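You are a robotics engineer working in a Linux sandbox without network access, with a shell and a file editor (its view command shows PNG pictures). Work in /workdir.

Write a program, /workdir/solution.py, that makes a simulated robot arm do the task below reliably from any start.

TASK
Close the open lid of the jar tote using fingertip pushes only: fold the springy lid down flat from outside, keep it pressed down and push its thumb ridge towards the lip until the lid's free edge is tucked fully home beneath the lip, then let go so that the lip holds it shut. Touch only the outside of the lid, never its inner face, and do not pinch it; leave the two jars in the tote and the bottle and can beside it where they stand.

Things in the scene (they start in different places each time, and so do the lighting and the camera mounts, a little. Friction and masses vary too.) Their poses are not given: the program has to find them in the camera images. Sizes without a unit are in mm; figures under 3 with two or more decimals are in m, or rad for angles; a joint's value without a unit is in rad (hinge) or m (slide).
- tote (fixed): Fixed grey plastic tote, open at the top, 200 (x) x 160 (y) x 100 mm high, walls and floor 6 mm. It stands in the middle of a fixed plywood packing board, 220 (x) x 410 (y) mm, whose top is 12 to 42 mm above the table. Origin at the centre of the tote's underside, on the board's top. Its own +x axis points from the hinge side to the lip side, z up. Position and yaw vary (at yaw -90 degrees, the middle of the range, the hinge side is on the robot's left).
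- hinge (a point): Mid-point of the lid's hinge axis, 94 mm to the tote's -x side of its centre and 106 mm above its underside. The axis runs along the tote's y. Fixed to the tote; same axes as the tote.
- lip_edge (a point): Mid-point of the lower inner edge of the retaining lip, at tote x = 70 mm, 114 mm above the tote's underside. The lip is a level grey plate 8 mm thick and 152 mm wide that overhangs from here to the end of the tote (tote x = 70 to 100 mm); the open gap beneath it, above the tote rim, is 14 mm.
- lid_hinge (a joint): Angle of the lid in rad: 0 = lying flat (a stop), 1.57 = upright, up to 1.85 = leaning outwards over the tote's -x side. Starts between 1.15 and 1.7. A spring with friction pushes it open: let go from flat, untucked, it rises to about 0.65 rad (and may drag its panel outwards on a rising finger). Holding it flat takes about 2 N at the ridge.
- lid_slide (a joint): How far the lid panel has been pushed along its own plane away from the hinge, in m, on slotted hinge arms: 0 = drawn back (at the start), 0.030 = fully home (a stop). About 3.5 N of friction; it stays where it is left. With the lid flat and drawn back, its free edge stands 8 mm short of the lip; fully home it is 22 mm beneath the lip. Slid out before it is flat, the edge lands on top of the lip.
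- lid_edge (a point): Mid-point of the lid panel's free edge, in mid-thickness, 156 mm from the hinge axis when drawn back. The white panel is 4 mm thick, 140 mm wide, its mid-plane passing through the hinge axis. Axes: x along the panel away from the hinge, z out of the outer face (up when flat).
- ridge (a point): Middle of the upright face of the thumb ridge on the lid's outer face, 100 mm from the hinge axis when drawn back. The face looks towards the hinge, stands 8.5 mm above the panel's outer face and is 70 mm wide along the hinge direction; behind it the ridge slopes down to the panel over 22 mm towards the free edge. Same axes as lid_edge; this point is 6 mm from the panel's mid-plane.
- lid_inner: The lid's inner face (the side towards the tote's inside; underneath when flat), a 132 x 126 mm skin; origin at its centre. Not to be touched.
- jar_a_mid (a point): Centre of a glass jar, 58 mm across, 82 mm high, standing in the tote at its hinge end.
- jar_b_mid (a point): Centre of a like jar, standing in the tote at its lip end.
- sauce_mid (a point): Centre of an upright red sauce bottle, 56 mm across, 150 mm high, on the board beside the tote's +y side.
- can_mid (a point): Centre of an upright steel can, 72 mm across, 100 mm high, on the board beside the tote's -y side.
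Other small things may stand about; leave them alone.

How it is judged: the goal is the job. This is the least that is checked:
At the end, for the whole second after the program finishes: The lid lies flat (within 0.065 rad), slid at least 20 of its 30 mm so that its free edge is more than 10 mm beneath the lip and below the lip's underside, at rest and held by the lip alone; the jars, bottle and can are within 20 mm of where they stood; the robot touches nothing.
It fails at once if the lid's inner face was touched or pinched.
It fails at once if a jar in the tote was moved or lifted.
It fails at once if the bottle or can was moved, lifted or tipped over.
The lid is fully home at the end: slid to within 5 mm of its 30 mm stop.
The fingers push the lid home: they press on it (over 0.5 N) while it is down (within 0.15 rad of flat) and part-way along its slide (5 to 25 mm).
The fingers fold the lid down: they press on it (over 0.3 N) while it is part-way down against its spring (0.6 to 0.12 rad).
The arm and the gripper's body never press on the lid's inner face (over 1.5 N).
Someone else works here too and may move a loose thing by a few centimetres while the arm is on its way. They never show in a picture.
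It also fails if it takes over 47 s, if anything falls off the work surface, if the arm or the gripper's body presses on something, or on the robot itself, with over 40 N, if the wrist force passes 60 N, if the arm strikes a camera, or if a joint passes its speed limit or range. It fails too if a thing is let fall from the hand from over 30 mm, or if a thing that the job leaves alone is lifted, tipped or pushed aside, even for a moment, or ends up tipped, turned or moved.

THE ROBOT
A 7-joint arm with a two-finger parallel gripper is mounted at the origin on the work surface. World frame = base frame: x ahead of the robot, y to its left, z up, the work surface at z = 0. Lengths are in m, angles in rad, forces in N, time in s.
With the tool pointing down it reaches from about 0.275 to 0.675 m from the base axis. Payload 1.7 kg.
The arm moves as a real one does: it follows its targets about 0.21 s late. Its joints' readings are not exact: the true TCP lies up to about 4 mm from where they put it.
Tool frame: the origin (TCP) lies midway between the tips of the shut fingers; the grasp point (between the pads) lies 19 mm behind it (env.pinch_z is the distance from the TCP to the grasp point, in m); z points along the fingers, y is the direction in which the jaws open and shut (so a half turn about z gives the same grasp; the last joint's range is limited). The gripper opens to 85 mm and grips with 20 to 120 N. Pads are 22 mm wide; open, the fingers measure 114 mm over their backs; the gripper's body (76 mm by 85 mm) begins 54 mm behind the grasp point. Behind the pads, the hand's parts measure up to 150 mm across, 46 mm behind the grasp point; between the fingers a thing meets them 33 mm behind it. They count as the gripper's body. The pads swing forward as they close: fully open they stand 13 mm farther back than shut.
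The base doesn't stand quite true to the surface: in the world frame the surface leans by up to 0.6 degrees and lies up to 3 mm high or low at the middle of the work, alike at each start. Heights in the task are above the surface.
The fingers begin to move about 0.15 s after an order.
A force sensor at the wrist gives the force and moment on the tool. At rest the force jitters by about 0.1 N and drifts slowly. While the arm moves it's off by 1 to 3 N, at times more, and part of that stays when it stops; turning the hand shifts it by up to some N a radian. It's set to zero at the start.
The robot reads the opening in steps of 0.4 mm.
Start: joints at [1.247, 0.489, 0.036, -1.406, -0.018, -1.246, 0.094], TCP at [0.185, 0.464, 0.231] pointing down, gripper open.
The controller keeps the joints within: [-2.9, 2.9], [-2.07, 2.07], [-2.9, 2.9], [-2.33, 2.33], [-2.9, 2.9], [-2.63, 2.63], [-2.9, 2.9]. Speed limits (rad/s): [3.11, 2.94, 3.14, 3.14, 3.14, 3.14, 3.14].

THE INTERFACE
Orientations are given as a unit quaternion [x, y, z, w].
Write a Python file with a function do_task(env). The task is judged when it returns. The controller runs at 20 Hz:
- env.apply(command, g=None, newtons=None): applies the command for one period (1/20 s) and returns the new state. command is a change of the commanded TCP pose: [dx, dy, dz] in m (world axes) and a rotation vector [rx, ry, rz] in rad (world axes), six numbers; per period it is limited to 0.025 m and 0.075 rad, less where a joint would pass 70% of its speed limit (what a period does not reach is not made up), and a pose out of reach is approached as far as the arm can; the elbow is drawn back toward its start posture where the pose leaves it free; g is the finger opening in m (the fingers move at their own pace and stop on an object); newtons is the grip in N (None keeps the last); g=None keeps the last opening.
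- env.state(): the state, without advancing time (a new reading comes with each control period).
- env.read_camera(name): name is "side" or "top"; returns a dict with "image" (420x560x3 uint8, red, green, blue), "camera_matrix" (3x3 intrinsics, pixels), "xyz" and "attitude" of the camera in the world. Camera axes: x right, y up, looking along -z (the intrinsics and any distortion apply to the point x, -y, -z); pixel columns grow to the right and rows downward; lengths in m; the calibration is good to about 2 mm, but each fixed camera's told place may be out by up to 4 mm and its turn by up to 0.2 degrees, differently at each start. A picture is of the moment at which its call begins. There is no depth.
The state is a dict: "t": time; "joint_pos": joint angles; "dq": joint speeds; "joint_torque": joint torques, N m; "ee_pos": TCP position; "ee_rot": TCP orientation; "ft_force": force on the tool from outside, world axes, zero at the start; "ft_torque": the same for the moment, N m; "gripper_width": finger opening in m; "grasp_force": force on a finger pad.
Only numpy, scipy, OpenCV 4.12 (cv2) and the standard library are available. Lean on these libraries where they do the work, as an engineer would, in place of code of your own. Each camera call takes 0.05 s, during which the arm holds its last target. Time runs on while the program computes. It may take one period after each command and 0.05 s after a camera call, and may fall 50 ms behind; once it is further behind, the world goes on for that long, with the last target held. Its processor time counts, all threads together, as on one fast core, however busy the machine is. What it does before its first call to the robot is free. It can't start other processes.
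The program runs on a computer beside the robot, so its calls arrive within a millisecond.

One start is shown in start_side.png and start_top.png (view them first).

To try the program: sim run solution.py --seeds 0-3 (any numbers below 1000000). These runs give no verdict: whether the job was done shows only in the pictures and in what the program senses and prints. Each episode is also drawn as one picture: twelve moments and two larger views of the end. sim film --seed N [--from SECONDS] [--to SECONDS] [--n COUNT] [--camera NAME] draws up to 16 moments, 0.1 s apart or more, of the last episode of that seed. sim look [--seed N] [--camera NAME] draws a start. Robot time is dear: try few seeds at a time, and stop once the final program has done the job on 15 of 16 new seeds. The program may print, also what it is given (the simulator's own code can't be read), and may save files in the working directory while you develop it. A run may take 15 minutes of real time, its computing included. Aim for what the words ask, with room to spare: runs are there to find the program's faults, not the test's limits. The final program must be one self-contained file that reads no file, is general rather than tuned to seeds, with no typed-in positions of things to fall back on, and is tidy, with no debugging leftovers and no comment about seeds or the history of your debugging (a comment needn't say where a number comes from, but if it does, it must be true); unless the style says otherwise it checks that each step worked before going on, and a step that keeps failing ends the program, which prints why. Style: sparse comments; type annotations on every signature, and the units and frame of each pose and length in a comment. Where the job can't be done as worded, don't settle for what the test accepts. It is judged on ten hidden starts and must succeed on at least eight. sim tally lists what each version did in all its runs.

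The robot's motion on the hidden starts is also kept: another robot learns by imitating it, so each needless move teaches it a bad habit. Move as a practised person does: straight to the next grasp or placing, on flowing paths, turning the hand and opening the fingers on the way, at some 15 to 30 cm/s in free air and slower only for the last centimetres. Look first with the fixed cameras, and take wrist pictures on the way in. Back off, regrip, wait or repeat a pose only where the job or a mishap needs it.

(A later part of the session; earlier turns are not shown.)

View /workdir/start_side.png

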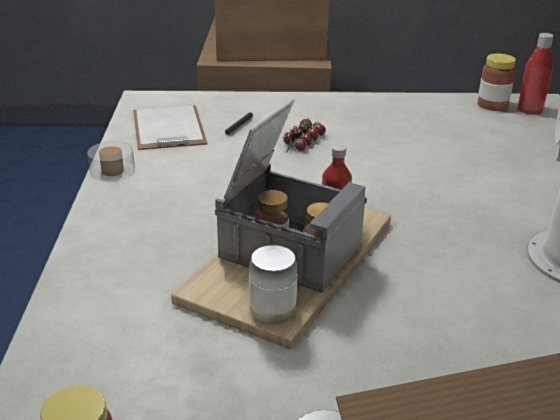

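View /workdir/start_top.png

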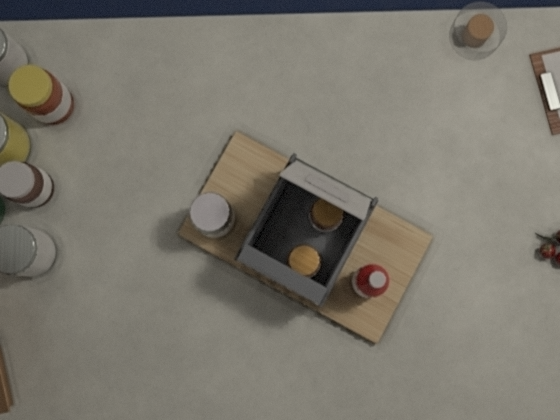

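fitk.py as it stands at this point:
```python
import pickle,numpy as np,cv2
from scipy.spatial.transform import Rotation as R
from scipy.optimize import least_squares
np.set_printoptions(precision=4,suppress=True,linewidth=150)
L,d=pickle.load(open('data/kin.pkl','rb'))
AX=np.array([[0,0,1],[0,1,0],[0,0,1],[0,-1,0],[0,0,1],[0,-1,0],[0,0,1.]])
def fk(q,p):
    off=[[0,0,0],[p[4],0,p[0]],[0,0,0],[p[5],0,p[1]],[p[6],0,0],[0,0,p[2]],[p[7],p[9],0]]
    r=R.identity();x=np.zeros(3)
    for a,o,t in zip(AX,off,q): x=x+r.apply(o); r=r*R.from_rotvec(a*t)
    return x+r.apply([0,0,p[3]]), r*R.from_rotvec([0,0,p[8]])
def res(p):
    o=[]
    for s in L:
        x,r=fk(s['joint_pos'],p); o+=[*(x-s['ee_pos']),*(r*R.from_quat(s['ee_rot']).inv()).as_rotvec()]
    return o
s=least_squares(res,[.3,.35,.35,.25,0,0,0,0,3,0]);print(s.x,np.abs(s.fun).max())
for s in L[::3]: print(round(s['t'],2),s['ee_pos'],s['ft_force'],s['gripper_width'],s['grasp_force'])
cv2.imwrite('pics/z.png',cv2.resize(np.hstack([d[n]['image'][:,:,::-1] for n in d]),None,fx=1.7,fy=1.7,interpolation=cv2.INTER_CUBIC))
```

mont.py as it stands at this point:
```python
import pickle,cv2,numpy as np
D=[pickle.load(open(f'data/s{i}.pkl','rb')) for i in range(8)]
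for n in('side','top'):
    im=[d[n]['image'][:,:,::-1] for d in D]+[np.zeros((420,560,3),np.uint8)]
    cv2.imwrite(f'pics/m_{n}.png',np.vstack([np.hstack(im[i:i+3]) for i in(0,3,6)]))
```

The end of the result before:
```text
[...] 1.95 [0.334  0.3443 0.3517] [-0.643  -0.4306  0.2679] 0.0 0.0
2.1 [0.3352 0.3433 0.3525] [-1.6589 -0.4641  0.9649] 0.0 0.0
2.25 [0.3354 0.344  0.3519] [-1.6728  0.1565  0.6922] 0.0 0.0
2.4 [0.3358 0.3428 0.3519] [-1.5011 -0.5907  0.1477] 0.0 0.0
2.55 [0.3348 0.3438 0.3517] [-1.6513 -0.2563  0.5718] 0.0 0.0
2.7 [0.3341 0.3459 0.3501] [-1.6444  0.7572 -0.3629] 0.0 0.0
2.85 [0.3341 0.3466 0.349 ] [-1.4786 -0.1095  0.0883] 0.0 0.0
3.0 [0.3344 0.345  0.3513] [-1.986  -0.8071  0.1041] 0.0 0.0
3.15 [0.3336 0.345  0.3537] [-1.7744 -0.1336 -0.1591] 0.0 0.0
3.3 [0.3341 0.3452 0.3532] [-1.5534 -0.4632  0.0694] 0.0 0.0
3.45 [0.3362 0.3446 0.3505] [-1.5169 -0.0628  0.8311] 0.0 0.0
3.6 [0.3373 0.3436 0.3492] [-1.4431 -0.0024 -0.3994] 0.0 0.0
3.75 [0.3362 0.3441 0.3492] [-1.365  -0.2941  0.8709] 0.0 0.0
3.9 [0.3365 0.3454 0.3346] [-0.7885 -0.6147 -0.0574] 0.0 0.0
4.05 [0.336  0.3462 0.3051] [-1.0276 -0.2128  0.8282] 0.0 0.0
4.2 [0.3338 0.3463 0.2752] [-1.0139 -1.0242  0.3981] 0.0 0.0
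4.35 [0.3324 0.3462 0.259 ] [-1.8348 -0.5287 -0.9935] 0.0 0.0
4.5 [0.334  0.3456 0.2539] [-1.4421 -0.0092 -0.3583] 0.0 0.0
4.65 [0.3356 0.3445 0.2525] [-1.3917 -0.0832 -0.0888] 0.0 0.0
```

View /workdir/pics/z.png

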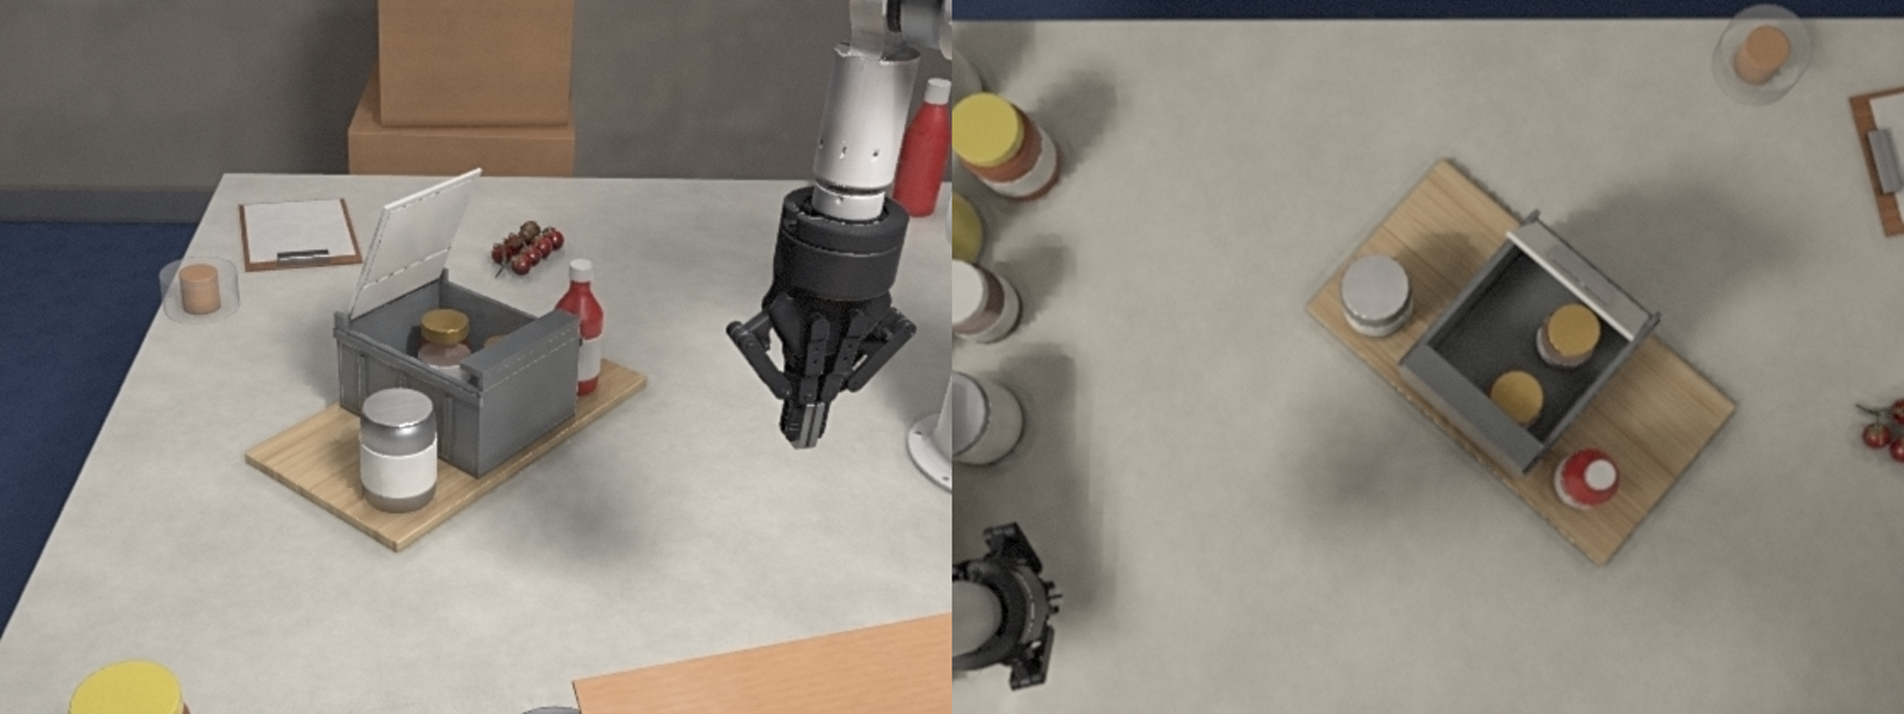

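```bash
cd /workdir; cat > fitk.py <<'E'
import pickle,numpy as np
from scipy.spatial.transform import Rotation as R
np.set_printoptions(precision=4,suppress=True,linewidth=150)
L,d=pickle.load(open('data/kin.pkl','rb'))
import itertools
for s3,s5,s7 in itertools.product((1,-1),repeat=3):
    AX=np.array([[0,0,1],[0,1,0],[0,0,s3],[0,-1,0],[0,0,s5],[0,-1,0],[0,0,s7*1.]])
    A=[];b=[];e=[]
    for s in L:
        r=R.identity();row=[np.eye(3)]
        for a,t in zip(AX,s['joint_pos']): r=r*R.from_rotvec(a*t); row.append(r.as_matrix())
        A.append(np.hstack(row));b.append(s['ee_pos']);e.append(r.inv()*R.from_quat(s['ee_rot']))
    A=np.vstack(A);b=np.hstack(b);x=np.linalg.lstsq(A,b,rcond=1e-6)[0]
    er=max((k*e[0].inv()).magnitude() for k in e)
    print(s3,s5,s7,np.abs(A@x-b).max(),er)
    if er<.01: print(x.reshape(-1,3),e[0].as_rotvec())
print(np.ptp([s['joint_pos'] for s in L],axis=0))
E
python3 fitk.py
cat > vis.py <<'E'
from __future__ import annotations

from dataclasses import dataclass
from typing import Any

import cv2
import numpy as np
from scipy.optimize import least_squares
from scipy.spatial.transform import Rotation

Array = np.ndarray

# Tote frame, m: origin at the centre of the underside, x from hinge to lip, z up.
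BOARD_HALF = (0.110, 0.205)
BOARD_HEIGHTS = (0.012, 0.042)
TOTE_BOX = ((-0.100, -0.080, 0.0), (0.100, 0.080, 0.100))
LIP_BOX = ((0.070, -0.076, 0.114), (0.100, 0.076, 0.122))
WALL = 0.006
HINGE = np.array([-0.094, 0.0, 0.106])

# Lid frame, m: origin at the hinge, x along the panel, z out of the outer face.
LID_LENGTH = 0.156
LID_HALF_WIDTH = 0.070
LID_FACE = 0.002


class StepFailed(Exception):
    """A step of the job did not work."""


@dataclass
class Tote:
    origin: Array  # m, world frame
    yaw: float  # rad, about world z

    @property
    def rotation(self) -> Rotation:
        return Rotation.from_euler("z", self.yaw)

    def to_world(self, points: Array) -> Array:
        """Tote-frame points (m) in the world frame (m)."""
        return self.rotation.apply(points) + self.origin

    def to_local(self, points: Array) -> Array:
        """World-frame points (m) in the tote frame (m)."""
        return self.rotation.apply(points - self.origin, inverse=True)


def lid_points(points: Array, angle: float) -> Array:
    """Lid-frame points (m) in the tote frame (m), with the lid open by angle (rad)."""
    return Rotation.from_euler("y", -angle).apply(points) + HINGE


class View:
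    """A calibrated picture."""

    def __init__(self, shot: dict[str, Any]) -> None:
        self.image = shot["image"].astype(np.float32)
        self.log_image = np.log(cv2.GaussianBlur(self.image, (0, 0), 0.6) + 25.0)
        self.centre = np.asarray(shot["xyz"])  # m, world frame
        axes = Rotation.from_quat(shot["attitude"]).as_matrix()
        self.matrix = shot["camera_matrix"] @ np.diag([1.0, -1.0, -1.0]) @ axes.T

    def project(self, points: Array) -> Array:
        """Pixels of world-frame points (m)."""
        rays = (points - self.centre) @ self.matrix.T
        return rays[..., :2] / rays[..., 2:]

    def edge_profiles(self, segments: Array, offsets: Array) -> tuple[Array, Array, Array]:
        """Mid-pixel, normal and contrast at each offset (px) of world-frame segments (m)."""
        start, end = self.project(segments).transpose(1, 0, 2)
        along = end - start
        normal = along[:, ::-1] * [1, -1] / (np.linalg.norm(along, axis=1, keepdims=True) + 1e-9)
        line = start[:, None] + np.linspace(0.1, 0.9, 6)[:, None] * along[:, None]
        across = normal[:, None, None]
        grid = line[:, None] + offsets[:, None, None] * across
        step = sample(self.log_image, grid + 0.7 * across) - sample(self.log_image, grid - 0.7 * across)
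        step = step.mean(axis=2)
        brightness = step.mean(axis=-1)
        colour = np.linalg.norm(step - brightness[..., None], axis=-1)
        return (start + end) / 2, normal, np.hypot(brightness, 2.0 * colour)


def sample(image: Array, pixels: Array) -> Array:
    flat = pixels.reshape(len(pixels), -1, 2).astype(np.float32)
    values = cv2.remap(image, flat, None, cv2.INTER_LINEAR, borderMode=cv2.BORDER_REPLICATE)
    return values.reshape(*pixels.shape[:-1], 3)


def split(corners: list[tuple[float, float, float]], length: float = 0.02) -> Array:
    """A polyline cut into segments of about the given length (m, any frame)."""
    pieces = []
    for a, b in zip(np.array(corners[:-1]), np.array(corners[1:])):
        cuts = np.linspace(a, b, max(2, round(np.linalg.norm(b - a) / length) + 1))
        pieces.append(np.stack([cuts[:-1], cuts[1:]], axis=1))
    return np.concatenate(pieces)


def rectangle(x0: float, x1: float, y: float, z: float) -> Array:
    """Segments round a level rectangle of half-width y (m, tote frame)."""
    return split([(x0, -y, z), (x1, -y, z), (x1, y, z), (x0, y, z), (x0, -y, z)])


def hidden_by(box: tuple, points: Array, eye: Array) -> Array:
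    """Which points an axis-aligned box hides from the eye (all in m, in one frame)."""
    low, high = np.array(box[0]) + 0.001, np.array(box[1]) - 0.001
    rays = eye - points + 1e-12
    a, b = (low - points) / rays, (high - points) / rays
    return np.maximum(np.minimum(a, b).max(axis=1), 0.0) < np.maximum(a, b).min(axis=1)


def tote_edges(tote: Tote, view: View, lid_angle: float | None) -> Array:
    """Segments of the board, tote and lip that the camera can see (m, tote frame)."""
    x, y, z = TOTE_BOX[1]
    edges = np.concatenate([
        rectangle(-BOARD_HALF[0], *BOARD_HALF, 0.0),
        rectangle(-x, x, y, 0.0),
        rectangle(WALL - x, x - WALL, y - WALL, z),
        rectangle(LIP_BOX[0][0], *LIP_BOX[1]),
        *[split([(i * x, j * y, 0.0), (i * x, j * y, 0.8 * z)]) for i in (-1, 1) for j in (-1, 1)],
    ])
    middles, eye = edges.mean(axis=1), tote.to_local(view.centre)
    hidden = hidden_by(TOTE_BOX, middles, eye) | hidden_by(LIP_BOX, middles, eye)
    if lid_angle is not None:
        to_lid = Rotation.from_euler("y", lid_angle)
        panel = ((0.0, -LID_HALF_WIDTH, -0.005), (LID_LENGTH, LID_HALF_WIDTH, 0.005))
        hidden |= hidden_by(panel, to_lid.apply(middles - HINGE), to_lid.apply(eye - HINGE))
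    return edges[~hidden]


def find_board(top: View) -> Tote:
    """Rough pose of the plywood board, up to a half turn."""
    cell, height = 0.008, np.mean(BOARD_HEIGHTS)  # m
    xs, ys = np.arange(0.0, 1.0, cell), np.arange(-0.6, 0.6, cell)  # m, world frame
    plan = sample(top.image, top.project(np.stack(np.meshgrid(xs, ys, [height], indexing="ij"), -1)[:, :, 0]))
    warmth = (plan[..., 0] - plan[..., 2]) / (plan.sum(axis=-1) + 30.0)
    wood = np.clip((warmth - np.median(warmth)) / 0.06, 0.0, 1.0).astype(np.float32)
    dx, dy = np.mgrid[-33:34, -33:34] * cell
    best_score, best = 0.0, None
    for yaw in np.arange(0.0, np.pi, np.pi / 45):
        u = np.abs(dx * np.cos(yaw) + dy * np.sin(yaw))
        v = np.abs(dy * np.cos(yaw) - dx * np.sin(yaw))
        outside = np.maximum(u - BOARD_HALF[0], v - BOARD_HALF[1])
        bare = (outside < 0) & (v > TOTE_BOX[1][1])
        other = (outside < 0.025) & ~bare
        kernel = (bare / bare.sum() - other / other.sum()).astype(np.float32)
        _, score, _, (col, row) = cv2.minMaxLoc(cv2.filter2D(wood, -1, kernel, borderType=cv2.BORDER_CONSTANT))
        if score > best_score:
            best_score, best = score, Tote(np.array([xs[row], ys[col], height]), yaw)
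    if best_score < 0.3:
        raise StepFailed("the packing board is not in the top picture")
    return best


def fit_tote(views: list[View], tote: Tote, reaches: tuple[float, ...], lid_angle: float | None = None) -> tuple[Tote, float]:
    """Snap the wireframe to edges within each reach (px) in turn; also gives the share that fits."""
    edges = [tote_edges(tote, view, lid_angle) for view in views]
    for reach in reaches:
        offsets = np.linspace(-reach, reach, 21)
        matches = []
        for view, segments in zip(views, edges):
            pixels, normals, contrast = view.edge_profiles(tote.to_world(segments.reshape(-1, 3)).reshape(-1, 2, 3), offsets)
            peak = (contrast * np.exp(-0.5 * (offsets / reach) ** 2)).argmax(axis=1)
            clear = contrast.max(axis=1) > 0.04
            found = pixels + offsets[peak, None] * normals
            matches.append((view, segments.mean(axis=1)[clear], found[clear], normals[clear]))

        def errors(pose: Array) -> Array:
            trial = Tote(pose[:3], pose[3])
            return np.concatenate([((v.project(trial.to_world(p)) - f) * n).sum(axis=1) for v, p, f, n in matches])

        fit = least_squares(errors, [*tote.origin, tote.yaw], loss="cauchy", f_scale=reach / 4, x_scale=[1, 1, 1, 8], max_nfev=8)
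        tote = Tote(fit.x[:3], fit.x[3])
    return tote, np.sum(np.abs(fit.fun) < 1.0) / sum(map(len, edges))


def lid_contrast(views: list[View], tote: Tote, angles: Array) -> Array:
    w = LID_HALF_WIDTH
    outline = split([(0.03, -w, 0.0), (LID_LENGTH, -w, 0.0), (LID_LENGTH, w, 0.0), (0.03, w, 0.0)]).reshape(-1, 3)
    segments = tote.to_world(np.concatenate([lid_points(outline, a) for a in angles])).reshape(-1, 2, 3)
    scores = [view.edge_profiles(segments, np.array([-1.2, 0.0, 1.2]))[2] for view in views]
    return np.mean([np.tanh(s.mean(axis=1) / 0.06).reshape(len(angles), -1).mean(axis=1) for s in scores], axis=0)


def locate(top: View, side: View) -> tuple[Tote, float]:
    views = [top, side]
    board = find_board(top)
    fits = [fit_tote(views, Tote(board.origin, board.yaw + turn), (10, 6, 3)) for turn in (0.0, np.pi)]
    angles = np.arange(0.5, 1.86, 0.015)
    scores = [lid_contrast(views, t, angles) for t, _ in fits]
    print([ (round(f[1],2), round(s.max(),2)) for f, s in zip(fits, scores)])
    k = int(np.argmax([f[1] + s.max() for f, s in zip(fits, scores)]))
    angle = angles[scores[k].argmax()]
    print('second', scores[k][abs(angles-angle)>.08].max())
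    tote, share = fit_tote(views, fits[k][0], (3, 2.5), angle)
    print(share)
    return tote, angle
E
cat > tv.py <<'E'
import pickle,time,sys
from vis import *
np.set_printoptions(precision=4,suppress=True)
T=[]
for i in range(8):
    d=pickle.load(open(f'data/s{i}.pkl','rb')); t0=time.process_time()
    V=[View(d['top']),View(d['side'])]; t,a=locate(*V); print(i,t,np.degrees(t.yaw),a,'hinge r',np.linalg.norm(t.to_world(HINGE)[:2]),time.process_time()-t0)
    for v in V:
        c=v.project(t.to_world(np.array([0,0,.1]))).astype(int)-120
        im=cv2.resize(v.image[c[1]:c[1]+240,c[0]:c[0]+240,::-1].astype(np.uint8),None,fx=2,fy=2,interpolation=cv2.INTER_CUBIC)
        E=np.concatenate([tote_edges(t,v,a).mean(1),lid_points(rectangle(0,.156,.07,0).mean(1),a)])
        for p in (v.project(t.to_world(E))-c+.5)*2-.5: cv2.circle(im,tuple((p*16).astype(int)),16,(0,255,0),-1,cv2.LINE_AA,4)
        T.append(im)
cv2.imwrite('pics/z.png',np.vstack([np.hstack(T[i:i+4]) for i in range(0,16,4)]))
E
python3 tv.py
```

View /workdir/pics/z.png

```text
1 1 1 5.551115123125783e-16 9.693227415903677e-16
[[-0.     -0.      0.1445]
 [ 0.      0.0416  0.1445]
 [-0.      0.0416  0.203 ]
 [-0.     -0.0363  0.203 ]
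 [ 0.     -0.0363  0.1606]
 [-0.     -0.025   0.1606]
 [-0.     -0.025   0.1562]
 [-0.     -0.      0.1562]] [ 0.     -0.      3.1409]
1 1 -1 8.326672684688674e-16 2.522242034579812
1 -1 1 0.002827094888978088 0.6296416327591513
1 -1 -1 0.00454750025642936 2.352185982390306
-1 1 1 0.006541954254513482 0.424564702384508
-1 1 -1 0.008462718346869125 2.51024817573079
-1 -1 1 0.005548161149153574 0.6750874742283489
-1 -1 -1 0.007675244309021612 2.5674909672716604
[0.6436 0.4052 0.2165 0.6126 0.3428 0.7247 1.2611]
[(np.float64(0.49), np.float32(0.77)), (np.float64(0.53), np.float32(0.65))]
second 0.7306427
0.5745614035087719
0 Tote(origin=array([ 0.5709, -0.0631,  0.0085]), yaw=np.float64(2.417327668162589)) 138.50267308591714 1.1450000000000005 hinge r 0.653455014044139 0.13152104999999992
[(np.float64(0.48), np.float32(0.69)), (np.float64(0.57), np.float32(0.72))]
second 0.54536736
0.6272727272727273
1 Tote(origin=array([0.5551, 0.1317, 0.0157]), yaw=np.float64(3.8124443451440087)) 218.43697060526864 1.580000000000001 hinge r 0.6568443408013745 0.12457545600000008
[(np.float64(0.74), np.float32(0.96)), (np.float64(0.68), np.float32(0.66))]
second 0.78731894
0.8026315789473685
2 Tote(origin=array([ 0.5404, -0.0561,  0.0293]), yaw=np.float64(2.532452662367039)) 145.09884937030017 1.3550000000000009 hinge r 0.6271652515805881 0.11370562700000009
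[(np.float64(0.69), np.float32(0.73)), (np.float64(0.76), np.float32(0.94))]
second 0.5814513
0.8303571428571429
3 Tote(origin=array([ 0.5183, -0.0763,  0.0358]), yaw=np.float64(3.2664881940048365)) 187.1559873457876 1.1600000000000006 hinge r 0.6150092123282691 0.11475963900000008
[(np.float64(0.62), np.float32(0.76)), (np.float64(0.53), np.float32(0.54))]
second 0.5526997
0.6763485477178424
4 Tote(origin=array([0.5947, 0.0018, 0.0345]), yaw=np.float64(2.512169791533633)) 143.93672647513702 1.550000000000001 hinge r 0.672828126461015 0.12378738499999997
[(np.float64(0.83), np.float32(0.67)), (np.float64(0.68), np.float32(0.59))]
second 0.58208394
0.8535564853556485
5 Tote(origin=array([0.5838, 0.0863, 0.0251]), yaw=np.float64(2.826107796734928)) 161.92404920192732 1.4600000000000009 hinge r 0.6756175986093644 0.12407875600000007
[(np.float64(0.81), np.float32(0.8)), (np.float64(0.67), np.float32(0.62))]
second 0.6926391
0.8935185185185185
6 Tote(origin=array([ 0.5586, -0.0456,  0.0197]), yaw=np.float64(2.9579443715842126)) 169.4777285262519 1.5050000000000008 hinge r 0.6540792558333909 0.11979705100000015
[(np.float64(0.66), np.float32(0.94)), (np.float64(0.64), np.float32(0.6))]
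second 0.56960875
0.7857142857142857
7 Tote(origin=array([0.5675, 0.1095, 0.0328]), yaw=np.float64(2.729665555494731)) 156.39831581208148 1.2650000000000006 hinge r 0.6576001765419218 0.125580386
```

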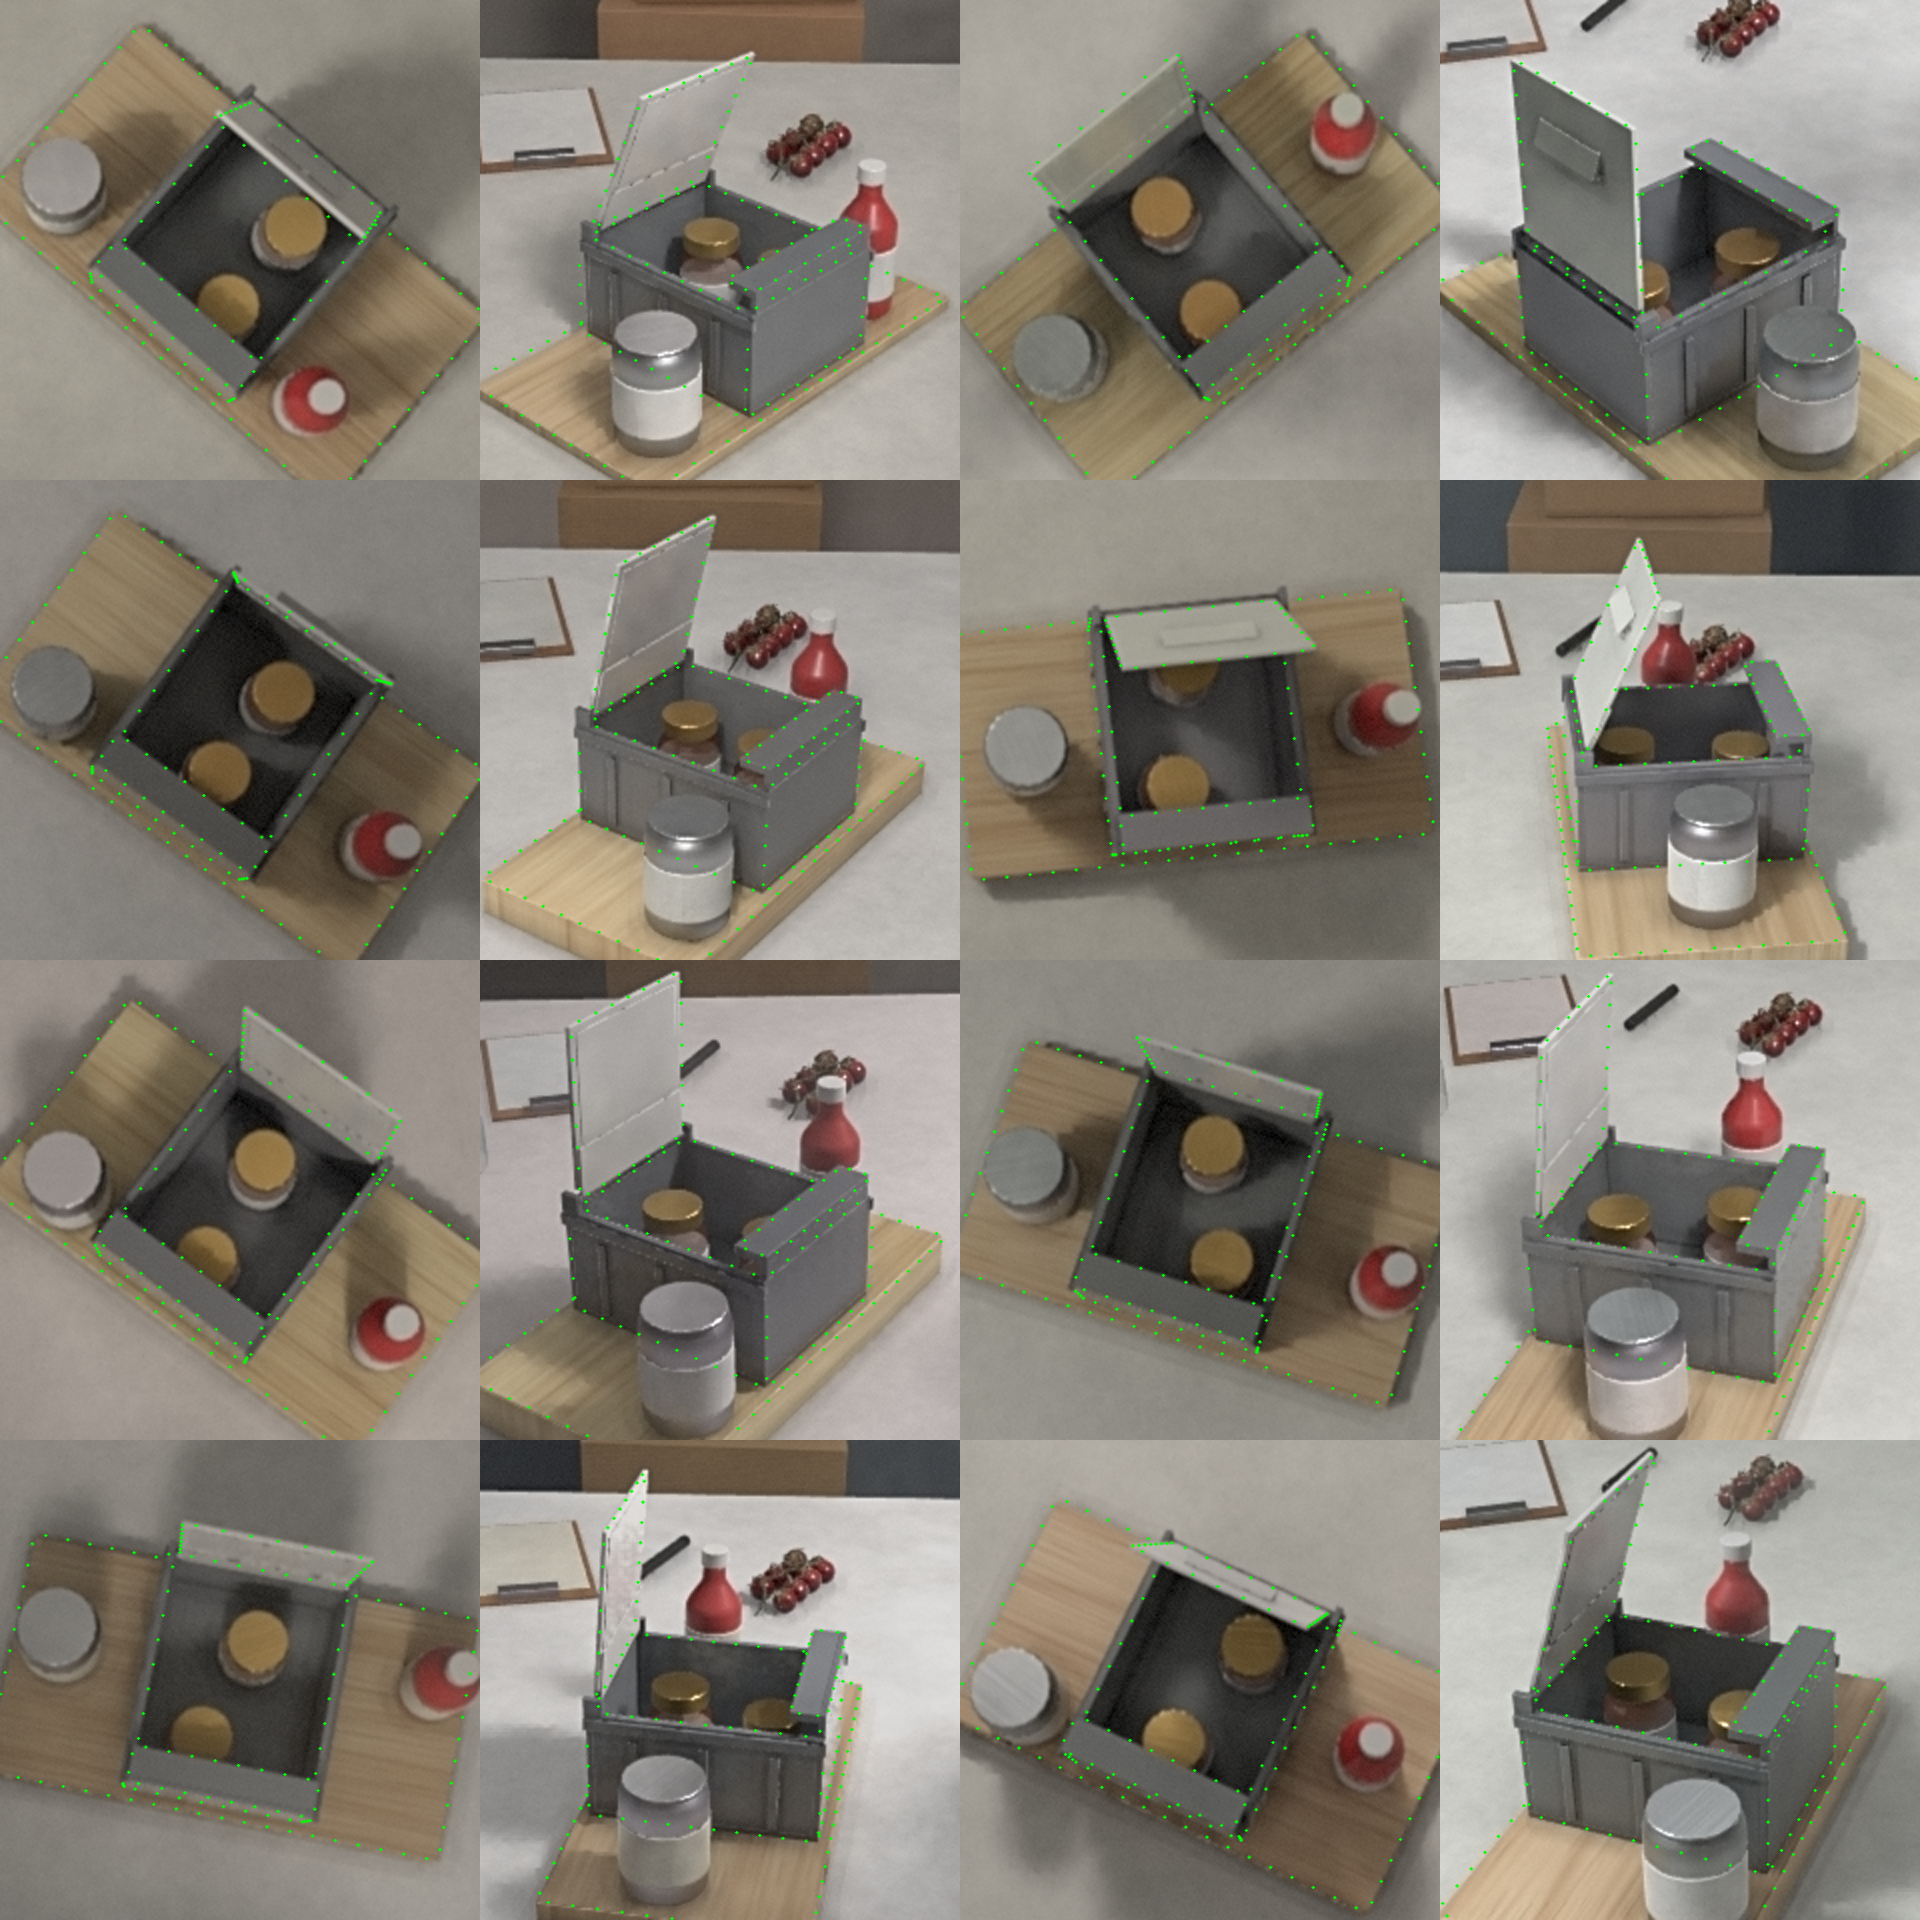

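```bash
cd /workdir; python3 - <<'E'
v=open('vis.py').read()
head=v[:v.index('def fit_tote')]
head=head.replace('from __future__ import annotations\n\nfrom dataclasses','"""Close the jar tote\'s lid with the tips of the shut fingers."""\nfrom __future__ import annotations\n\nimport copy\nfrom dataclasses')
head=head.replace('from scipy.optimize','from scipy.interpolate import PchipInterpolator\nfrom scipy.optimize')
head=head.replace('''LID_FACE = 0.002
''','''LID_FACE = 0.002
RIDGE_X = 0.100
RIDGE_TOP = 0.0105
SLIDE_HOME = 0.030
SLIDE_TO_LIP = 0.008

# Arm and hand, m.
SHOULDER = np.array([0.0, 0.0, 0.289])  # world frame
HAND_LENGTH = 0.312  # wrist centre to TCP, along tool z
WRIST_REACH = 0.700  # from the shoulder, with the elbow still bent
PAD_HALF_WIDTH = 0.011  # along tool x
PERIOD = 0.05  # s
TURN_RATE = 0.85  # rad/s

# Places for the fingertip, m, lid frame.
HOOK_X = LID_LENGTH - 0.020
LAND_X = RIDGE_X - 0.015
PRESS_X = RIDGE_X - 0.017  # nearer the hinge than LAND_X, so that folding keeps the panel drawn back
STAND_OFF = 0.018

TIPPED_ANGLE = 0.95  # rad; hinge friction holds the lid here
HAND_TO_LID = 0.52  # rad between hand and panel that keeps the gripper's body clear
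''')
head=head.replace('''    def project(self''','''    def moved(self, offset: Array) -> View:
        """The same picture with the camera's place corrected by offset (m, world frame)."""
        view = copy.copy(self)
        view.centre = self.centre + offset
        return view

    def project(self''')
head=head.replace("return self.rotation.apply(points) + self.origin","return points @ self.rotation.as_matrix().T + self.origin")
head=head.replace("return self.rotation.apply(points - self.origin, inverse=True)","return (points - self.origin) @ self.rotation.as_matrix()")
head=head.replace('return Rotation.from_euler("y", -angle).apply(points) + HINGE','return points @ Rotation.from_euler("y", angle).as_matrix() + HINGE')
body='''def fit_tote(
    views: list[View], tote: Tote, reaches: tuple[float, ...], lid_angle: float | None = None
) -> tuple[Tote, list[Array], float]:
    """Snap the wireframe to the pictures' edges, searching each reach (px) in turn.

    Gives the tote, the camera corrections (m, world frame) that make the two views agree,
    and the share of the wireframe that lies on an edge.
    """
    edges = [tote_edges(tote, view, lid_angle) for view in views]
    skew = np.cross(*[view.centre - tote.origin for view in views])
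    skews = [sign * skew / np.linalg.norm(skew) for sign in (1, -1)]

    def placed(pose: Array, camera: int) -> Array:
        return Tote(pose[:3], pose[3]).to_world(edges[camera]) - pose[4] * skews[camera]

    def errors(pose: Array, matches: list[tuple[Array, Array, Array]]) -> Array:
        return np.concatenate([
            ((views[i].project(placed(pose, i)).mean(axis=1) - found) * normals).sum(axis=1)[clear]
            for i, (found, normals, clear) in enumerate(matches)
        ])

    pose = np.array([*tote.origin, tote.yaw, 0.0])
    for reach in reaches:
        offsets = np.linspace(-reach, reach, 21)
        matches = []
        for i, view in enumerate(views):
            pixels, normals, contrast = view.edge_profiles(placed(pose, i), offsets)
            peak = (contrast * np.exp(-0.5 * (offsets / reach) ** 2)).argmax(axis=1)
            matches.append((pixels + offsets[peak, None] * normals, normals, contrast.max(axis=1) > 0.04))
        fit = least_squares(errors, pose, args=(matches,), loss="cauchy", f_scale=reach / 4, x_scale="jac", max_nfev=8)
        pose = fit.x
    share = np.sum(np.abs(fit.fun) < 1.0) / sum(map(len, edges))
    return Tote(pose[:3], pose[3]), [pose[4] * s for s in skews], share


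def outline_scores(view: View, outlines: Array) -> Array:
    """How well (0 to 1) each outline, a set of segments (m, world frame), lies on edges."""
    contrast = view.edge_profiles(outlines.reshape(-1, 2, 3), np.array([-1.2, 0.0, 1.2]))[2]
    return np.tanh(contrast.mean(axis=1) / 0.06).reshape(len(outlines), -1).mean(axis=1)


def find_lid_angle(views: list[View], tote: Tote, lowest: float = 0.0) -> tuple[float, float]:
    """The lid's angle (rad) and the score of its outline there."""
    w = LID_HALF_WIDTH
    outline = split([(SLIDE_HOME, -w, 0.0), (LID_LENGTH, -w, 0.0), (LID_LENGTH, w, 0.0), (SLIDE_HOME, w, 0.0)])
    angles = np.arange(lowest, 1.86, 0.015)
    outlines = tote.to_world(np.array([lid_points(outline, angle) for angle in angles]))
    scores = np.mean([outline_scores(view, outlines) for view in views], axis=0)
    return angles[scores.argmax()], scores.max()


def survey(env: Any) -> tuple[Tote, float, list[Array]]:
    """The tote, its lid's angle (rad) and the top and side cameras' corrections (m, world frame)."""
    views = [View(env.read_camera(name)) for name in ("top", "side")]
    board = find_board(views[0])
    candidates = []
    for turn in (0.0, np.pi):
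        tote, corrections, share = fit_tote(views, Tote(board.origin, board.yaw + turn), (10, 6, 4, 3))
        angle, score = find_lid_angle([v.moved(c) for v, c in zip(views, corrections)], tote, 0.6)
        candidates.append((share + score, tote, angle))
    _, tote, angle = max(candidates, key=lambda candidate: candidate[0])
    tote, corrections, share = fit_tote(views, tote, (4, 3, 2.5), angle)
    if share < 0.5:
        raise StepFailed(f"only {share:.0%} of the tote's outline matches the pictures")
    angle, _ = find_lid_angle([v.moved(c) for v, c in zip(views, corrections)], tote, 0.6)
    return tote, angle, corrections
'''
open('vis2.py','w').write(head+body)
E
cat > tv.py <<'E'
import pickle,time,sys
import vis2
from vis2 import *
np.set_printoptions(precision=4,suppress=True)
class E:
    def __init__(s,d): s.d=d
    def read_camera(s,n): return s.d[n]
f0,l0=vis2.fit_tote,vis2.find_lid_angle
def f(*a): r=f0(*a); print('sh %.2f'%r[2],end=' '); return r
def l(*a): r=l0(*a); print('lid %.2f %.2f |'%r,end=' '); return r
vis2.fit_tote=f;vis2.find_lid_angle=l
for i in range(8):
    d=pickle.load(open(f'data/s{i}.pkl','rb')); t0=time.process_time()
    t,a,c=survey(E(d)); print('\n',i,t.origin,np.degrees(t.yaw).round(1),c[0],round(time.process_time()-t0,3), 'side only',l0([View(d['side']).moved(c[1])],t,.4))
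E
python3 tv.py
```

```text
sh 0.78 lid 1.17 0.82 | sh 0.63 lid 1.67 0.61 | sh 0.80 lid 1.17 0.82 | 
 0 [ 0.5699 -0.0627  0.0106] 138.1 [-0.0028  0.0003 -0.0004] 0.197 side only (np.float64(0.5950000000000002), np.float32(0.7500439))
sh 0.62 lid 0.65 0.68 | sh 0.67 lid 1.58 0.80 | sh 0.76 lid 1.58 0.77 | 
 1 [0.5554 0.1313 0.0168] 218.7 [ 0.0022 -0.0003  0.0003] 0.196 side only (np.float64(1.5850000000000009), np.float32(0.998804))
sh 0.72 lid 1.35 0.97 | sh 0.69 lid 0.60 0.62 | sh 0.79 lid 1.35 0.97 | 
 2 [ 0.5404 -0.0562  0.0291] 145.1 [ 0.0001 -0.      0.    ] 0.173 side only (np.float64(1.3450000000000009), np.float32(0.9501868))
sh 0.69 lid 0.60 0.64 | sh 0.84 lid 1.17 0.93 | sh 0.88 lid 1.17 0.93 | 
 3 [ 0.5182 -0.0762  0.0352] 187.1 [-0.001   0.0001 -0.0001] 0.17 side only (np.float64(1.1800000000000006), np.float32(0.8862928))
sh 0.78 lid 1.55 0.76 | sh 0.67 lid 1.68 0.56 | sh 0.84 lid 1.55 0.76 | 
 4 [0.5955 0.0012 0.0341] 144.0 [ 0.0018 -0.0002  0.0003] 0.176 side only (np.float64(1.540000000000001), np.float32(0.82027376))
sh 0.82 lid 1.46 0.67 | sh 0.70 lid 1.50 0.59 | sh 0.88 lid 1.46 0.67 | 
 5 [0.5838 0.0863 0.0248] 161.9 [ 0.0005 -0.      0.0001] 0.186 side only (np.float64(1.4650000000000007), np.float32(0.60809755))
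sh 0.82 lid 1.52 0.78 | sh 0.69 lid 0.92 0.62 | sh 0.89 lid 1.50 0.80 | 
 6 [ 0.5587 -0.0456  0.0197] 169.5 [ 0. -0.  0.] 0.175 side only (np.float64(1.495000000000001), np.float32(0.791918))
sh 0.79 lid 1.28 0.93 | sh 0.71 lid 1.44 0.61 | sh 0.82 lid 1.28 0.93 | 
 7 [0.5676 0.1096 0.0323] 156.6 [ 0.0016 -0.0002  0.0002] 0.177 side only (np.float64(1.2550000000000008), np.float32(0.96264094))
```

```bash
cd /workdir; python3 - <<'E'
v=open('vis2.py').read()
a=v.index('def outline_scores'); 
v=v[:a]+'''def find_lid_angle(views: list[View], tote: Tote) -> float:
    """The angle (rad) at which the open lid's outline best matches the pictures."""
    w = LID_HALF_WIDTH
    outline = split([(0.01, -w, 0.0), (LID_LENGTH, -w, 0.0), (LID_LENGTH, w, 0.0), (0.01, w, 0.0)], 0.035)
    angles = np.arange(0.3, 1.86, 0.015)
    outlines = tote.to_world(np.array([lid_points(outline, angle) for angle in angles]))
    scores = sum(view.outline_scores(outlines) for view in views)
    print('lid', angles[scores.argmax()].round(2), scores.max().round(2), scores[abs(angles-angles[scores.argmax()])>.1].max().round(2))  # DBG
    return angles[scores.argmax()]


def survey(env: Any) -> tuple[Tote, float, Array]:
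    """The tote, its lid's angle (rad) and the side camera's correction (m, world frame)."""
    views = [View(env.read_camera(name)) for name in ("top", "side")]
    tote, angle = find_board(views[0]), None
    for reaches in ((10, 6, 4, 3), (4, 3, 2.5)):
        tote, corrections, share = fit_tote(views, tote, reaches, angle)
        angle = find_lid_angle([view.moved(c) for view, c in zip(views, corrections)], tote)
    if share < 0.5:
        raise StepFailed(f"only {share:.0%} of the tote's outline matches the pictures")
    return tote, angle, corrections[1]
'''
v=v.replace('''np.hypot(brightness, 2.0 * colour)
''','''np.hypot(brightness, 2.0 * colour)

    def outline_scores(self, outlines: Array) -> Array:
        """How well (0 to 1) the picture's edges run along each set of world-frame segments (m)."""
        start, end = np.moveaxis(self.project(outlines), -2, 0)
        along = end - start
        length = np.linalg.norm(along, axis=-1) + 1e-9
        normal = (along[..., ::-1] * [1, -1] / length[..., None])[..., None, :]
        line = start[..., None, :] + np.linspace(0.05, 0.95, 8)[:, None] * along[..., None, :]
        agreement = []
        for offset in (-1.3, 0.0, 1.3):
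            gradient = sample(self.gradient, line + offset * normal)
            cosine = (gradient * normal).sum(axis=-1) / np.sqrt((gradient**2).sum(axis=-1) + 0.008**2)
            agreement.append(np.abs((cosine**3).mean(axis=-1)))
        quality = (np.max(agreement, axis=0) + np.mean(agreement, axis=0)) / 2
        return (quality * length).sum(axis=-1) / length.sum(axis=-1)
''')
v=v.replace("*pixels.shape[:-1], 3)","*pixels.shape[:-1], -1)")
v=v.replace('''        self.centre = np.asarray''','''        grey = cv2.cvtColor(self.log_image, cv2.COLOR_RGB2GRAY)
        self.gradient = cv2.merge([cv2.Scharr(grey, -1, *order, scale=1 / 32) for order in ((1, 0), (0, 1))])
        self.centre = np.asarray''')
v=v.replace('Rough pose of the plywood board, up to a half turn.','Rough pose of the plywood board; the red bottle marks its +y end.')
v=v.replace('''top picture")
    return best
''','''top picture")
    red = best.to_local(ground[plan[..., 0] > 2.2 * plan[..., 1] + 10.0])
    beside = red[(np.abs(red[:, :2]) < np.add(BOARD_HALF, 0.04)).all(axis=1) & (np.abs(red[:, 1]) > TOTE_BOX[1][1])]
    print('red', len(beside), (beside[:,1]>0).sum(), round(best_score,2))  # DBG
    if len(beside) == 0:
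        raise StepFailed("the red bottle is not beside the tote in the top picture")
    return Tote(best.origin, best.yaw + np.pi * (np.median(beside[:, 1]) < 0))
''')
v=v.replace('''    plan = sample(top.image, top.project(np.stack(np.meshgrid(xs, ys, [height], indexing="ij"), -1)[:, :, 0]))
''','''    ground = np.stack(np.meshgrid(xs, ys, [height], indexing="ij"), axis=-1)[:, :, 0]
    plan = sample(top.image, top.project(ground))
''')
open('vis2.py','w').write(v)
E
sed -i '/^def l/d; s/;vis2.find_lid_angle=l//; s/,t,.4))/,t))/' tv.py; python3 tv.py
cat > mot.py <<'E'


class Arm:
    """Drives the shut hand in the tote frame.

    A pose is six numbers: the TCP position (m, tote frame) and the hand's turn away from
    pointing down with its jaws along the hinge (rotation vector, rad, tote frame).
    """

    def __init__(self, env: Any, tote: Tote) -> None:
        self.env, self.tote, self.state = env, tote, env.state()
        tcp, hand = self.state["ee_pos"], Rotation.from_quat(self.state["ee_rot"])
        swing = Rotation.from_euler("z", np.arctan2(*tote.origin[1::-1]) - np.arctan2(*tcp[1::-1]))
        options = [tote.rotation * Rotation.from_euler(axis, np.pi) for axis in "xy"]
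        down = min(options, key=lambda option: (option.inv() * swing * hand).magnitude())
        turn = tote.rotation.apply((hand * down.inv()).as_rotvec(), inverse=True)
        self.target = np.r_[self.position, turn]

    @property
    def position(self) -> Array:
        """Measured TCP position (m, tote frame)."""
        return self.tote.to_local(self.state["ee_pos"])

    @property
    def force(self) -> Array:
        """Force on the hand (N, tote frame)."""
        return self.tote.rotation.apply(self.state["ft_force"], inverse=True)

    def command(self, pose: Array) -> None:
        turn = Rotation.from_rotvec(pose[3:]) * Rotation.from_rotvec(-self.target[3:])
        change = self.tote.rotation.apply([pose[:3] - self.target[:3], turn.as_rotvec()])
        self.state = self.env.apply(change.ravel(), g=0.0)
        self.target = pose
        LOG.append(np.r_[self.state["t"], pose, self.position, self.force, self.state["joint_pos"]])  # DBG

    def nudge(self, dx: float, dz: float) -> None:
        """Shift the target for one period (m, tote frame)."""
        self.command(self.target + [dx, 0.0, dz, 0.0, 0.0, 0.0])

    def follow(self, waypoints: list[tuple[Array, float]]) -> None:
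        """Pass smoothly through poses, each reached at a given mean speed (m/s), and stop at the last."""
        poses = np.array([self.target] + [pose for pose, _ in waypoints])
        legs = np.diff(poses, axis=0)
        travel = np.linalg.norm(legs[:, :3], axis=1) / [speed for _, speed in waypoints]
        times = np.r_[0.0, np.cumsum(np.maximum(travel, np.linalg.norm(legs[:, 3:], axis=1) / TURN_RATE) + 1e-3)]
        path = PchipInterpolator(np.r_[-1.0, times, times[-1] + 1.0], np.vstack([poses[0], poses, poses[-1]]))
        for pose in path(np.linspace(0.0, times[-1], int(np.ceil(times[-1] / PERIOD)) + 1)[1:]):
            self.command(pose)


def tip_pose(x: float, z: float, angle: float, turn: Array) -> Array:
    """The pose that puts the fingertips' lip-side corner at (x, z) (m, lid frame) for a lid angle (rad)."""
    corner = lid_points(np.array([x, 0.0, z]), angle)
    return np.r_[corner - Rotation.from_rotvec(turn).apply([PAD_HALF_WIDTH, 0.0, 0.0]), turn]


def in_reach(tote: Tote, waypoints: list[tuple[Array, float]]) -> bool:
    poses = np.array([pose for pose, _ in waypoints])
    wrists = poses[:, :3] + Rotation.from_rotvec(poses[:, 3:]).apply([0.0, 0.0, HAND_LENGTH])
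    return bool(np.linalg.norm(tote.to_world(wrists) - SHOULDER, axis=1).max() < WRIST_REACH)


def lean_into_reach(tote: Tote, route: Callable[[Array], list[tuple[Array, float]]]) -> list[tuple[Array, float]]:
    """The route with the least lean of the wrist towards the base that brings it within reach."""
    inward = (tote.to_local(SHOULDER) - HINGE)[:2]
    inward /= np.linalg.norm(inward)
    for lean in np.arange(0.0, 0.7, 0.02):
        waypoints = route(Rotation.from_euler("xy", [-lean * inward[1], lean * inward[0]]).as_rotvec())
        if in_reach(tote, waypoints):
            return waypoints
    raise StepFailed("the lid is out of reach")


def reach_over(arm: Arm, goal: Array) -> list[tuple[Array, float]]:
    """Waypoints through free air to a pose, with the turning and any climbing done early."""
    start = arm.target
    waypoints = []
    for way, climb, turn, speed in ((0.07, 0.12, 0.07, 0.17), (0.5, 0.78, 0.56, 0.30), (0.85, 1.0, 0.95, 0.30), (1.0, 1.0, 1.0, 0.24)):
        share = [way, way, climb if goal[2] > start[2] else way, turn, turn, turn]
        waypoints.append((start + share * (goal - start), speed))
    return waypoints


def tip_lid(arm: Arm, angle: float) -> None:
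    """Reach over the standing lid and draw it forward by the top of its outer side."""

    def route(turn: Array) -> list[tuple[Array, float]]:
        overhang = (LID_LENGTH - HOOK_X) * np.tan(max(angle + turn[1] - np.pi / 2, 0.0))
        arc = np.linspace(angle, TIPPED_ANGLE, 2 + int(abs(angle - TIPPED_ANGLE) / 0.2))[1:]
        return [
            (tip_pose(LID_LENGTH + 0.024, 0.004 + overhang / 2, angle, turn), 0.0),
            (tip_pose(LID_LENGTH + 0.008, STAND_OFF + overhang, angle, turn), 0.15),
            (tip_pose(HOOK_X, STAND_OFF + overhang, angle, turn), 0.13),
            *[(tip_pose(HOOK_X, LID_FACE, a, turn), 0.13) for a in arc],
        ]

    over, *onward = lean_into_reach(arm.tote, route)
    arm.follow(reach_over(arm, over[0]) + onward)


def fold_lid(arm: Arm, angle: float) -> None:
    """Step over the ridge, land behind it and swing the lid down to just short of flat."""

    def route(turn: Array) -> list[tuple[Array, float]]:
        shares = np.linspace(0.0, 1.0, 6)
        arc = zip(np.linspace(LAND_X, PRESS_X, 6), np.linspace(angle - 0.1, 0.11, 6), shares)
        return [
            (tip_pose(RIDGE_X + 0.016, RIDGE_TOP + 0.010, angle, turn), 0.12),
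            (tip_pose(LAND_X + 0.003, RIDGE_TOP + 0.009, angle, turn), 0.14),
            *[(tip_pose(x, LID_FACE, a, turn * max(1.0 - 1.5 * share, 0.0)), 0.12 - 0.07 * share**2) for x, a, share in arc],
        ]

    arm.follow(lean_into_reach(arm.tote, route))


LOG = []
def do_task(env):
    import pickle
    tote, angle, corr = survey(env)
    print(tote, angle)
    arm = Arm(env, tote)
    tip_lid(arm, angle)
    shots=[env.read_camera("side")]
    print(arm.state['t'], find_lid_angle([View(shots[0]).moved(corr)], tote))
    fold_lid(arm, TIPPED_ANGLE)
    for i in range(4): arm.nudge(0,-.0005)
    f0=arm.force[2]
    for i in range(40):
        arm.nudge(0,-.0005)
        if arm.force[2]>f0+3: break
    z=arm.position[2]
    arm.nudge(0,z+.0005-arm.target[2])
    for i in range(8): arm.nudge(0,0)
    f0=arm.force[0]
    while arm.target[0]<.034:
        arm.nudge(.002 if arm.target[0]<.016 else .0005,0)
        if arm.force[0]<f0-11: break
    arm.follow([(arm.target+[-.005,0,.005,0,0,0],.03),(arm.target+[-.008,0,.08,0,0,0],.15)])
    for i in range(4): arm.nudge(0,0)
    shots+=[env.read_camera("side"),env.read_camera("top")]
    pickle.dump((np.array(LOG),shots,tote.origin,tote.yaw,corr),open('/workdir/data/run_%.3f.pkl'%tote.origin[0],'wb'))
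E
sed -i 's/from typing import Any/from typing import Any, Callable/' vis2.py; cat vis2.py mot.py > dev.py
```

```text
red 15 15 0.65
sh 0.78 lid 1.19 1.55 1.0
sh 0.80 lid 1.17 1.58 0.99
lid 1.16 0.61 0.49

 0 [ 0.5699 -0.0627  0.0106] 138.1 0.0027917644526340895 0.117 side only 1.1550000000000007
red 14 0 0.63
sh 0.67 lid 1.56 1.68 0.96
sh 0.76 lid 1.56 1.61 0.94
lid 1.61 0.93 0.29

 1 [0.5554 0.1313 0.0168] 218.7 -0.0021848158783933326 0.108 side only 1.605000000000001
red 13 13 0.59
sh 0.72 lid 1.34 1.82 1.14
sh 0.79 lid 1.34 1.82 1.14
lid 1.34 0.89 0.57

 2 [ 0.5404 -0.0562  0.0291] 145.1 -0.00014909565553154053 0.107 side only 1.335000000000001
red 14 0 0.64
sh 0.84 lid 1.16 1.77 0.96
sh 0.88 lid 1.16 1.77 0.95
lid 1.17 0.86 0.38

 3 [ 0.5182 -0.0762  0.0352] 187.1 0.001006899579901873 0.105 side only 1.1700000000000008
red 15 15 0.59
sh 0.78 lid 1.55 1.56 1.0
sh 0.84 lid 1.55 1.57 0.99
lid 1.55 0.71 0.4

 4 [0.5955 0.0012 0.0341] 144.0 -0.0017855630958153402 0.111 side only 1.545000000000001
red 10 10 0.61
sh 0.82 lid 1.46 1.41 1.08
sh 0.88 lid 1.46 1.39 1.08
lid 1.47 0.6 0.29

 5 [0.5838 0.0863 0.0248] 161.9 -0.000542949155692586 0.106 side only 1.470000000000001
red 0 0 0.63
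Traceback (most recent call last):
  File "/workdir/tv.py", line 13, in <module>
    t,a,c=survey(E(d)); print('\n',i,t.origin,np.degrees(t.yaw).round(1),c[0],round(time.process_time()-t0,3), 'side only',l0([View(d['side']).moved(c[1])],t))
          ~~~~~~^^^^^^
  File "/workdir/vis2.py", line 257, in survey
    tote, angle = find_board(views[0]), None
                  ~~~~~~~~~~^^^^^^^^^^
  File "/workdir/vis2.py", line 204, in find_board
    raise StepFailed("the red bottle is not beside the tote in the top picture")
vis2.StepFailed: the red bottle is not beside the tote in the top picture
```

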